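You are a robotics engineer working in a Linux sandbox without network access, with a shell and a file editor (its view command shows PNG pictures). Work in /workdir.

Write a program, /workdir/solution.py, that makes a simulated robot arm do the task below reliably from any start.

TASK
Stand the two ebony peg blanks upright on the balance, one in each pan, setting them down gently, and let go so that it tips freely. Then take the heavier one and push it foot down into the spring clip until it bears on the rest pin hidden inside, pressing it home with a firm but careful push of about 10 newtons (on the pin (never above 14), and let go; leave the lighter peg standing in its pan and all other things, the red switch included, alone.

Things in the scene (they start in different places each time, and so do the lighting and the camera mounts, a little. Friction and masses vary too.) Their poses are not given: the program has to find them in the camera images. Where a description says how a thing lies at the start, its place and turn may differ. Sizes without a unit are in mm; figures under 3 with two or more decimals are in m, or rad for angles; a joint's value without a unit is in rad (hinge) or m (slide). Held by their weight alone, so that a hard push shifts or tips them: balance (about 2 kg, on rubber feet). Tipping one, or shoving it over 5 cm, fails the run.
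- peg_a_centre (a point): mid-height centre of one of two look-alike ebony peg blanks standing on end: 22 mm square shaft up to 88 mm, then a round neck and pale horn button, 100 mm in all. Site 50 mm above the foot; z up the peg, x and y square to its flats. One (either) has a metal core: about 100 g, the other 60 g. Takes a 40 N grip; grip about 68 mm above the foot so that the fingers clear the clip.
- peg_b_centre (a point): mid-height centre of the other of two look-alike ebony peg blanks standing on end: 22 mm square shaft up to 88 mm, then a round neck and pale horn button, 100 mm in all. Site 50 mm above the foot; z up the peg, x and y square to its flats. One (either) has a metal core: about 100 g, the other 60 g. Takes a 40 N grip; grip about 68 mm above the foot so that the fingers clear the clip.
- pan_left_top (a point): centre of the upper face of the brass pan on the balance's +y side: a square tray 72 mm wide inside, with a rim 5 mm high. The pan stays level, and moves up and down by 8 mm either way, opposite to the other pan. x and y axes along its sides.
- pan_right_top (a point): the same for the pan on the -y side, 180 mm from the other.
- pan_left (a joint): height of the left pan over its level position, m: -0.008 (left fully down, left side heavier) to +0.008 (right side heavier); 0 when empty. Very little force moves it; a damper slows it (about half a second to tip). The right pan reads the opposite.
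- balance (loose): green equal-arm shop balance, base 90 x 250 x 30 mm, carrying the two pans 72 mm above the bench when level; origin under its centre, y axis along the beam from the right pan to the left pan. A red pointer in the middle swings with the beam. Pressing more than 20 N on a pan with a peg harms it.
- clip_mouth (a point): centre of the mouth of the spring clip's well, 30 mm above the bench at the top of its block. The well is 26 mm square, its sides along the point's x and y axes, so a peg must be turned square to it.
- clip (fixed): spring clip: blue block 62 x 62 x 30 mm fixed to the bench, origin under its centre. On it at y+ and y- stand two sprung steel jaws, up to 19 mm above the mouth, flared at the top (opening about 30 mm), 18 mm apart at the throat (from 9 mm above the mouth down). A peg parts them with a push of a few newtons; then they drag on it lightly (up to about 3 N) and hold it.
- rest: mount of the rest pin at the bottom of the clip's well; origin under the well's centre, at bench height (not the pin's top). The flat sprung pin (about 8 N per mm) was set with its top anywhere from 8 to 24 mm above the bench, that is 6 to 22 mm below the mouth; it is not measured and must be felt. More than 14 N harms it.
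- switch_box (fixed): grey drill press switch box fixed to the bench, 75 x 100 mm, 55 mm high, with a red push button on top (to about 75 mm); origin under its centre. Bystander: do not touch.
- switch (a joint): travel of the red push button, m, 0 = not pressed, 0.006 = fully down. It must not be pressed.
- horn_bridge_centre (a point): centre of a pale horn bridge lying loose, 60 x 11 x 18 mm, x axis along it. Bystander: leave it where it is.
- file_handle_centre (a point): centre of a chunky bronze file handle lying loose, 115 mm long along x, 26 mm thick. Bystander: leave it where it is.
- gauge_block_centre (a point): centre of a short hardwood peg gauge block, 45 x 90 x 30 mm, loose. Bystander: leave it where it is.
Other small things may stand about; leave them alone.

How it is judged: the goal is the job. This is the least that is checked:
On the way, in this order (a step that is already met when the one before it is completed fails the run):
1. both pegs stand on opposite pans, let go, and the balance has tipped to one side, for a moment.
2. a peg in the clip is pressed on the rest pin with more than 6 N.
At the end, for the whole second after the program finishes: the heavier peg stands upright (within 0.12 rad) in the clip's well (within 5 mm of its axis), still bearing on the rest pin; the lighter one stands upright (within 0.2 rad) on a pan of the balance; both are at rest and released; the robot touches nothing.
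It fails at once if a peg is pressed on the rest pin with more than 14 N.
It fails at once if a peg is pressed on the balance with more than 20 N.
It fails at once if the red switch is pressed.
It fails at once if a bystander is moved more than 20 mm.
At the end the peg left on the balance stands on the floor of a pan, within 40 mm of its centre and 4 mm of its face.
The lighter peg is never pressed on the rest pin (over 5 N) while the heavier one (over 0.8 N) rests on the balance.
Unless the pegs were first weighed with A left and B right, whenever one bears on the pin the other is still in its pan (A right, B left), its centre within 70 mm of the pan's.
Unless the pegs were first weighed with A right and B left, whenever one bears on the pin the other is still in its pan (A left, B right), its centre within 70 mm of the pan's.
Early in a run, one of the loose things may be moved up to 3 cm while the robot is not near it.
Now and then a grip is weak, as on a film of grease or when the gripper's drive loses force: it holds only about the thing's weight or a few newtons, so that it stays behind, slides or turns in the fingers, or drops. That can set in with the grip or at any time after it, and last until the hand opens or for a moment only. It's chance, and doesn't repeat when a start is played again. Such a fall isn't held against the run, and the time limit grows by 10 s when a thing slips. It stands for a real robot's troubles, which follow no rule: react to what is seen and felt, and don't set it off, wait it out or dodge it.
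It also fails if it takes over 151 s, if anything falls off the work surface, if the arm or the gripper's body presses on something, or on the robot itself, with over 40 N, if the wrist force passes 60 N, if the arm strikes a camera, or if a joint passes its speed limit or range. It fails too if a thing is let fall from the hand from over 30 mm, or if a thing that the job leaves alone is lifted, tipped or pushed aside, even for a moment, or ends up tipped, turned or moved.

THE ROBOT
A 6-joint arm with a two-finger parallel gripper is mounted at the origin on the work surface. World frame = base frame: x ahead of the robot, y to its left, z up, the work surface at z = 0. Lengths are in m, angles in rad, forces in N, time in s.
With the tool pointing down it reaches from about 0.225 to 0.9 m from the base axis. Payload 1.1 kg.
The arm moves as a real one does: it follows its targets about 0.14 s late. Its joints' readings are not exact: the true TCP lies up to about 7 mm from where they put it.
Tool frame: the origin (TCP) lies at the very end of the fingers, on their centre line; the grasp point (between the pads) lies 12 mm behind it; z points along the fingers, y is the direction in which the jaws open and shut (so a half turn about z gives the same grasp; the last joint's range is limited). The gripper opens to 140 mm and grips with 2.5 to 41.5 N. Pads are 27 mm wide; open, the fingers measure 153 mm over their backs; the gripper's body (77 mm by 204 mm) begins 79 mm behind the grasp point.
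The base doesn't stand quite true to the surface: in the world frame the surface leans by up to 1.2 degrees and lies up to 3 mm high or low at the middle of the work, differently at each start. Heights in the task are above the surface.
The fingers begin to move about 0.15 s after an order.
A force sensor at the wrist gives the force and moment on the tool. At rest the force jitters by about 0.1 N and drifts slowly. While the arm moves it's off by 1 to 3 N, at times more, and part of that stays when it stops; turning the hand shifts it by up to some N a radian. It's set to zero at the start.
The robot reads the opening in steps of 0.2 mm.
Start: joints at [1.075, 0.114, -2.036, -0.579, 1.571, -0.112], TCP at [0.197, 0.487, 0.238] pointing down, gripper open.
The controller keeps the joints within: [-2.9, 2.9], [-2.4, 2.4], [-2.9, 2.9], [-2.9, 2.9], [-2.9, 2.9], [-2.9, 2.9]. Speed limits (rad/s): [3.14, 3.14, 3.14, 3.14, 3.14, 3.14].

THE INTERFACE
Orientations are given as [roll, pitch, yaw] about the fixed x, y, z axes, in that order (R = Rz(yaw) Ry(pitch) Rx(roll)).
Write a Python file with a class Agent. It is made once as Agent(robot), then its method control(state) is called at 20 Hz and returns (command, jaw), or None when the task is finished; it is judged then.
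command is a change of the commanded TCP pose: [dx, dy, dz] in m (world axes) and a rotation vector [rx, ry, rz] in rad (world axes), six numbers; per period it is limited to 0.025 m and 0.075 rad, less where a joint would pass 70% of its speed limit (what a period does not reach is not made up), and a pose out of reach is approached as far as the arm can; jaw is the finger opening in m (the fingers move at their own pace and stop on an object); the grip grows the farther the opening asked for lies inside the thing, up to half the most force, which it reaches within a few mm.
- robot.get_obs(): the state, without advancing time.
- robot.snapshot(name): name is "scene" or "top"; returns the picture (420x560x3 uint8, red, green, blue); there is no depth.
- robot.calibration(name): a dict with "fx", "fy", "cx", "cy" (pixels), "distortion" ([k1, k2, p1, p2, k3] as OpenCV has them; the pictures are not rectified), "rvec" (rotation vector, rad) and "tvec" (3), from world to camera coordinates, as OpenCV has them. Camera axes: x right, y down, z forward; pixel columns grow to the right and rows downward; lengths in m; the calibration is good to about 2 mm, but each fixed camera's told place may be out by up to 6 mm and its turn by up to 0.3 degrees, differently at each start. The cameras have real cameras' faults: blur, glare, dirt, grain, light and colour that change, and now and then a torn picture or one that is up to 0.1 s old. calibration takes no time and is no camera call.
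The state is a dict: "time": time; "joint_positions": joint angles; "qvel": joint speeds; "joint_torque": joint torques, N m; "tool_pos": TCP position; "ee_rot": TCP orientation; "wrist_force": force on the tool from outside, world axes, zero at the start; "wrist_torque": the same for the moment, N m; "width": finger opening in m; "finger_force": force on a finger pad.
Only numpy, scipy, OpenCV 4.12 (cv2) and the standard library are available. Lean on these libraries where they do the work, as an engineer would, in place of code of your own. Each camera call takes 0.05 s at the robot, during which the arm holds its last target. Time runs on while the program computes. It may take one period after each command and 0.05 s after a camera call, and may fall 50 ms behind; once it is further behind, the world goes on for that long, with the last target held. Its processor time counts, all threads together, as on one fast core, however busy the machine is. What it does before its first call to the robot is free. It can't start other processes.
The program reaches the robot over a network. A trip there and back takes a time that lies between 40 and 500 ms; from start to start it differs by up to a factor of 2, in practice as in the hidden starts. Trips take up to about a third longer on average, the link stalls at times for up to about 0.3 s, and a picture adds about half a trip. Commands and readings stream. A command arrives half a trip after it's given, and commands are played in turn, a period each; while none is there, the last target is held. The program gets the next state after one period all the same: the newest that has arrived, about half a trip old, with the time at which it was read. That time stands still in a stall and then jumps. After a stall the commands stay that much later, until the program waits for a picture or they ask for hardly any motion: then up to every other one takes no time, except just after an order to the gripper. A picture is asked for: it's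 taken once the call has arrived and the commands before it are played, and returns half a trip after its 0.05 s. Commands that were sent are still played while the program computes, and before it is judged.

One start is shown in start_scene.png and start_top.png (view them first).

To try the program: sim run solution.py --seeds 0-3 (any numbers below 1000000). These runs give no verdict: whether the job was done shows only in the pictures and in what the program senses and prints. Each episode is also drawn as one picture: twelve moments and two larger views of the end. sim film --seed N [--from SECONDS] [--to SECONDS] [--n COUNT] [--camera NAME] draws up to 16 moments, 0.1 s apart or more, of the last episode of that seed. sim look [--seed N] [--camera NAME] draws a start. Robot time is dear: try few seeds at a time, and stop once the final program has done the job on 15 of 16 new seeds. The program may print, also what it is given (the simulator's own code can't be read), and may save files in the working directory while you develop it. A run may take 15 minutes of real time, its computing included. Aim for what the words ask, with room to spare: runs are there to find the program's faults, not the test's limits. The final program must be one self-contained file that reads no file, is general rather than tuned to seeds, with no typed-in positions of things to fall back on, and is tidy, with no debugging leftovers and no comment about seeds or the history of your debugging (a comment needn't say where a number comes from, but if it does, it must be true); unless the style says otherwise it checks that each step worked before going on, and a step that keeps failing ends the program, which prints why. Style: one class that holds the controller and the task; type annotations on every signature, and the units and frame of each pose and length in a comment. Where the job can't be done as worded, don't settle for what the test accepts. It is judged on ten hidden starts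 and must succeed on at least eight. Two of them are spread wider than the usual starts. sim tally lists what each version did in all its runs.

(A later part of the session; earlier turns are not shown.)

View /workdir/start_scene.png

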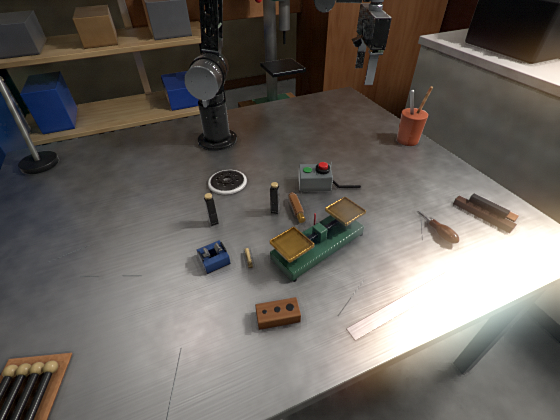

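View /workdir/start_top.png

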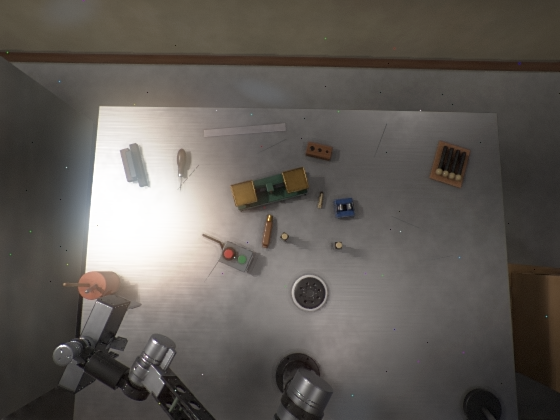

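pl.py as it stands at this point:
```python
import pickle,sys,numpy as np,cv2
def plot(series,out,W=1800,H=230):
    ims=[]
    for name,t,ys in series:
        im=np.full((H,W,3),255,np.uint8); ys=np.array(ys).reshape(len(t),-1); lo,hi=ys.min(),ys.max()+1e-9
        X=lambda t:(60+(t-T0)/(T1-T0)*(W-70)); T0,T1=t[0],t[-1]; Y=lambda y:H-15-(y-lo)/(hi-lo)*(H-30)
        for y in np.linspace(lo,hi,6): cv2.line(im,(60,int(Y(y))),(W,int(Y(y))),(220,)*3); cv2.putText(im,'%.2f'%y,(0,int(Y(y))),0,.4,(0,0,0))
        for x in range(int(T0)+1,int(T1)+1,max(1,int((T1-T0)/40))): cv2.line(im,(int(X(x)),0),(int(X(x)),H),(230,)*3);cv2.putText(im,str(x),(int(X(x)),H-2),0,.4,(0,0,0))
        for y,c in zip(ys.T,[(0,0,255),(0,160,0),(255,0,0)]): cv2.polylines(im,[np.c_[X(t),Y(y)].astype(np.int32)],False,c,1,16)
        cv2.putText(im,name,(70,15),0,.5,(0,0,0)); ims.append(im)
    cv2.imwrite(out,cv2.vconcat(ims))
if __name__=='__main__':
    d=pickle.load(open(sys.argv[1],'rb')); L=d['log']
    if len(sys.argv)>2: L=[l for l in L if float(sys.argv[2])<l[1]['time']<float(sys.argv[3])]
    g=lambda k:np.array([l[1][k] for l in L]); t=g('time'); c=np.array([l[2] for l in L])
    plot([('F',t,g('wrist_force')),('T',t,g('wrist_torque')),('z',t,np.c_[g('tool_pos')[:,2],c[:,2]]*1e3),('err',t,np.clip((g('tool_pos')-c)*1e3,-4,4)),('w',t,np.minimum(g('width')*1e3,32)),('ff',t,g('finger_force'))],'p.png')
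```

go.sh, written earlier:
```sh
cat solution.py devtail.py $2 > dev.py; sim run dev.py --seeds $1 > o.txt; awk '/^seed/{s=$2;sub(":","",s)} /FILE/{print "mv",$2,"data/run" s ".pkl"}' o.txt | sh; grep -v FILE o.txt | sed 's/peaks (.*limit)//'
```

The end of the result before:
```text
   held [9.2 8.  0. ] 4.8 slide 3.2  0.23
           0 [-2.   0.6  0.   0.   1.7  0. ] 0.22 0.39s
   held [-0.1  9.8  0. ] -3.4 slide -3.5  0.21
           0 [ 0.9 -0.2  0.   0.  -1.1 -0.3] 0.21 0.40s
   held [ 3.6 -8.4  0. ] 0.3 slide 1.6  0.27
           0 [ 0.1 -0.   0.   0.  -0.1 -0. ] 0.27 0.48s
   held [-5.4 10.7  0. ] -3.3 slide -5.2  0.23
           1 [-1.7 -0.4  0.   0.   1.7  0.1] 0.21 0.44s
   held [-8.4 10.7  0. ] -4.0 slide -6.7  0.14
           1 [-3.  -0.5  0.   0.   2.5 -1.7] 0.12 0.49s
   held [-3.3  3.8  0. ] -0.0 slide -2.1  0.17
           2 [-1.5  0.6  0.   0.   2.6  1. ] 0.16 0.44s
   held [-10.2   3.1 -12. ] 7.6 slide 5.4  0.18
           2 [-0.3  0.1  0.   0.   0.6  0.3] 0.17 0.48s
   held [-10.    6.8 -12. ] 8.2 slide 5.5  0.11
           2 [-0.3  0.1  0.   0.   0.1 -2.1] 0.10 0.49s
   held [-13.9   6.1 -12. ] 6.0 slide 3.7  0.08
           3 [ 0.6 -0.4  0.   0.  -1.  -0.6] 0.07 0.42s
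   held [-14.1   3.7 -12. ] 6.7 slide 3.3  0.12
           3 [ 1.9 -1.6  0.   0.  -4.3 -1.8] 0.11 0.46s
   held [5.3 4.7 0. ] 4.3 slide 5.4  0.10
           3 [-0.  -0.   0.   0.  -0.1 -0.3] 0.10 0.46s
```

```bash
cd /workdir; sh go.sh 0-5
```

```text
seed 0: ran (92.66 s, 2.79 s of it while the program computed)
  : {'wrist_N': 11.48, 'joint_speed': 0.42}
  printed:
       cand 6.15 0.06 0.12 [ 384.7 -320.7    0.    30.4] [ 370.8 -324.1    0.    26.6]
       cand 5.35 0.22 0.13 [ 473.9 -125.6    0.    29.4] [ 458.2 -127.     0.    47.4]
       discord [ 6.2 -6.8  0.  -1.3]
    [ 11.8 s] the balance has been moved by 18 mm
       held [8.8 8.1 0. ] 5.5 slide 3.5  0.23
       onpan 1 0.030
       held [0.8 9.7 0. ] -6.2 slide -4.4  0.18
       onpan -1 0.033
       onpan 1 0.034
       onpan -1 0.035
    [ 43.1 s] the left pan stands -17.0 mm over the right one
       arm_error [-1.2  5.7  0. ] [5.3 2.3]
       held [ 2.5 -5.1  0. ] -4.0 slide -1.0  0.22
       touch 3.7 N dz 0.3 sag 0.7 [ 0.1 -1.2  0.3]
       stopped at -27.6 drag 3.9 F 5.8
    [ 84.1 s] pressed home with about 8.3 N on the pin
       cand 6.47 0.16 0.37 [ 628.  -268.7   16.   -18.2] [ 618.7 -271.9   16.   -11.8]
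       final [ 0.6 -1.9 14.8]
       onpan -1 0.037
    [ 91.0 s] done
seed 1: ran (90.65 s, 2.93 s of it while the program computed)
  : {'wrist_N': 10.3, 'joint_speed': 0.33}
  printed:
       cand 5.34 0.17 0.11 [ 370.4 -294.3    0.    25.1] [ 379.1 -302.5    0.    14.6]
       cand 3.61 0.11 0.10 [ 524.7 -152.8    0.    15.2] [ 533.2 -163.2    0.     8.3]
       discord [ 1.  -1.5  0.  -0.3]
    [  5.0 s] the balance has been moved by 25 mm
       held [-4.2  7.8  0. ] 2.3 slide -1.6  0.29
       onpan 1 0.019
       held [-9.5  9.2  0. ] -0.9 slide -5.6  0.14
       onpan -1 0.029
       onpan 1 0.017
       onpan -1 0.020
    [ 44.5 s] the left pan stands -16.8 mm over the right one
       arm_error [-5.4 11.5  0. ] [-2.8  9.6]
       held [1.8 4.6 0. ] -1.7 slide -0.4  0.15
       touch 8.5 N dz 1.9 sag 0.3 [-1.1 -3.6  1.9]
       stopped at -21.8 drag 1.0 F 8.6
    [ 81.4 s] pressed home with about 10.4 N on the pin
       cand 2.46 0.16 0.29 [ 684.  -132.3   16.    57.6] [ 702.3 -146.    16.    -2.4]
       final [-0.  -0.6 11.2]
       onpan -1 0.022
    [ 88.8 s] done
seed 2: ran (89.31 s, 2.78 s of it while the program computed)
  : {'wrist_N': 9.85, 'joint_speed': 0.38}
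  printed:
       cand 5.34 0.17 0.06 [ 503.4 -266.6    0.    43.2] [ 505.  -263.7    0.    25.2]
       cand 4.61 0.20 0.23 [ 418.9 -131.     0.     5. ] [ 419.4 -130.     0.     6.8]
       discord [4.2 1.6 0.  0.9]
    [  4.4 s] the balance has been moved by 18 mm
       held [-3.   4.8  0. ] -1.9 slide -3.2  0.14
       onpan 1 0.022
       held [ -5.7   4.9 -12. ] 7.3 slide 6.7  0.10
       hit stop 9.3 N at 3.6
       onpan -1 0.033
       onpan 1 0.023
       onpan -1 0.034
    [ 47.6 s] the left pan stands +16.4 mm over the right one
       arm_error [7. 3. 0.] [-0.4  4.9]
       held [-10.7   3.5 -12. ] 5.7 slide 4.2  0.07
       touch 10.6 N dz -1.0 sag 1.3 [-2. -1. -1.]
       stopped at -15.9 drag 1.0 F 7.0
    [ 80.9 s] pressed home with about 9.6 N on the pin
       cand 5.26 0.26 0.21 [ 527.  -162.8   16.   -18.3] [ 527.1 -161.5   16.    71.4]
       final [-0.8 -0.5 14.9]
       onpan 1 0.023
    [ 87.5 s] done
seed 3: ran (87.98 s, 2.8 s of it while the program computed)
  : {'wrist_N': 10.58, 'joint_speed': 0.34}
  printed:
       cand 7.22 0.16 0.08 [ 425.7 -221.2    0.    53.5] [ 434.7 -219.1    0.    50.5]
       cand 6.88 0.23 0.06 [ 513.5 -134.8    0.   -18. ] [ 519.7 -133.1    0.    62.4]
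       discord [-0.6  3.1  0.  -0.9]
    [  4.6 s] the balance has been moved by 22 mm
       held [-1.3 -1.9  0. ] 2.5 slide 1.3  0.10
       onpan 1 0.038
       held [-13.5   5.1 -12. ] 1.6 slide 0.7  0.12
       onpan -1 0.040
       onpan 1 0.034
       onpan -1 0.040
    [ 42.6 s] the left pan stands +14.7 mm over the right one
       arm_error [-1.4  0.1  0. ] [-1.7 -0.5]
       held [4.5 4.4 0. ] 2.0 slide 3.8  0.12
       touch 8.2 N dz -0.2 sag 0.6 [-3.7 -1.3 -0.2]
       stopped at -19.9 drag 0.9 F 7.0
    [ 78.8 s] pressed home with about 10.0 N on the pin
       cand 6.42 0.11 0.47 [ 622.6 -310.8   16.    57.5] [ 630.1 -306.6   16.    70.8]
       final [-0.8  0.1 12.5]
       onpan 1 0.034
    [ 86.2 s] done
seed 4: ran (86.88 s, 2.83 s of it while the program computed)
  : {'wrist_N': 9.67, 'joint_speed': 0.34}
  printed:
       cand 7.73 0.30 0.11 [ 498.  -122.     0.    29.9] [ 488.9 -120.6    0.    54.2]
       cand 6.40 0.17 0.09 [582.8  35.6   0.   60.2] [575.5  39.    0.   52. ]
       discord [ 1.9 -6.6  0.   0.6]
    [ 11.3 s] the balance has been moved by 20 mm
       held [-0.6  5.2  0. ] 2.3 slide -0.3  0.13
       onpan 1 0.029
       held [2.8 6.1 0. ] -2.3 slide -1.7  0.19
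       onpan -1 0.030
       onpan 1 0.031
       onpan -1 0.035
    [ 42.5 s] the left pan stands -14.9 mm over the right one
       arm_error [1.  3.8 0. ] [1.3 3.4]
       held [ 6.  -4.5  0. ] 6.0 slide 5.8  0.10
       touch 8.5 N dz 5.1 sag 0.7 [ 1.  -0.4  5.1]
       stopped at -19.1 drag 0.9 F 6.9
    [ 78.3 s] pressed home with about 9.7 N on the pin
       cand 7.97 0.40 0.17 [ 586.5 -202.2   16.    91.6] [ 584.2 -203.6   16.     0.5]
       final [ 0.4  1.6 15.6]
       onpan -1 0.033
    [ 85.2 s] done
seed 5: stopped at 47.45 s: the force at the wrist passed 60 N (47.45 s, 2.77 s of it while the program computed)
  : {'wrist_N': 63.71, 'joint_speed': 0.4}
  printed:
       cand 4.38 0.11 0.12 [ 447.8 -252.2    0.    10.4] [ 456.8 -257.3    0.    14.8]
       cand 2.67 0.22 0.22 [436.4 -91.    0.   79.1] [438.8 -98.6   0.   -1.7]
       discord [ 4.3 -3.   0.  -0.6]
    [  4.2 s] the peg has been moved by 8 mm
    [ 11.4 s] the balance has been moved by 28 mm
       held [-7.5 11.5  0. ] -1.9 slide -6.3  0.44
       onpan 1 0.024
       held [-2.1  4.9  0. ] 2.3 slide -0.6  0.35
       onpan -1 0.028
       onpan 1 0.014
       onpan -1 0.026
    [ 41.8 s] the left pan stands -7.6 mm over the right one
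       onpan 1 0.008
       onpan -1 0.026
       lying 0.219 0.24 0.37 [547.9  26.5  11.   77.9] [550.4  38.8  11.   98.8]
       lying 0.219 0.23 0.37 [546.4  18.9  11.  258.4] [556.4  23.2  11.  266.6]
    [ 43.5 s] a peg has fallen over: standing it up
seed 0 drawn, picture: /workdir/pics/film_31_0.png
seed 1 drawn, picture: /workdir/pics/film_31_1.png
seed 2 drawn, picture: /workdir/pics/film_31_2.png
seed 3 drawn, picture: /workdir/pics/film_31_3.png
seed 4 drawn, picture: /workdir/pics/film_31_4.png
seed 5 drawn, picture: /workdir/pics/film_31_5.png
6 run
mv: cannot stat '/workdir/data/r_1799214569869999452.pkl': No such file or directory
```

```bash
cd /workdir; python3 pl.py data/run0.pkl 46 88; cp p.png p0.png; sim film --seed 5 --from 40.5 --to 47 --n 2 --camera scene
```

View /workdir/p0.png

View /workdir/pics/film_31_5.png

```text
picture: /workdir/pics/part_0_5.png
```

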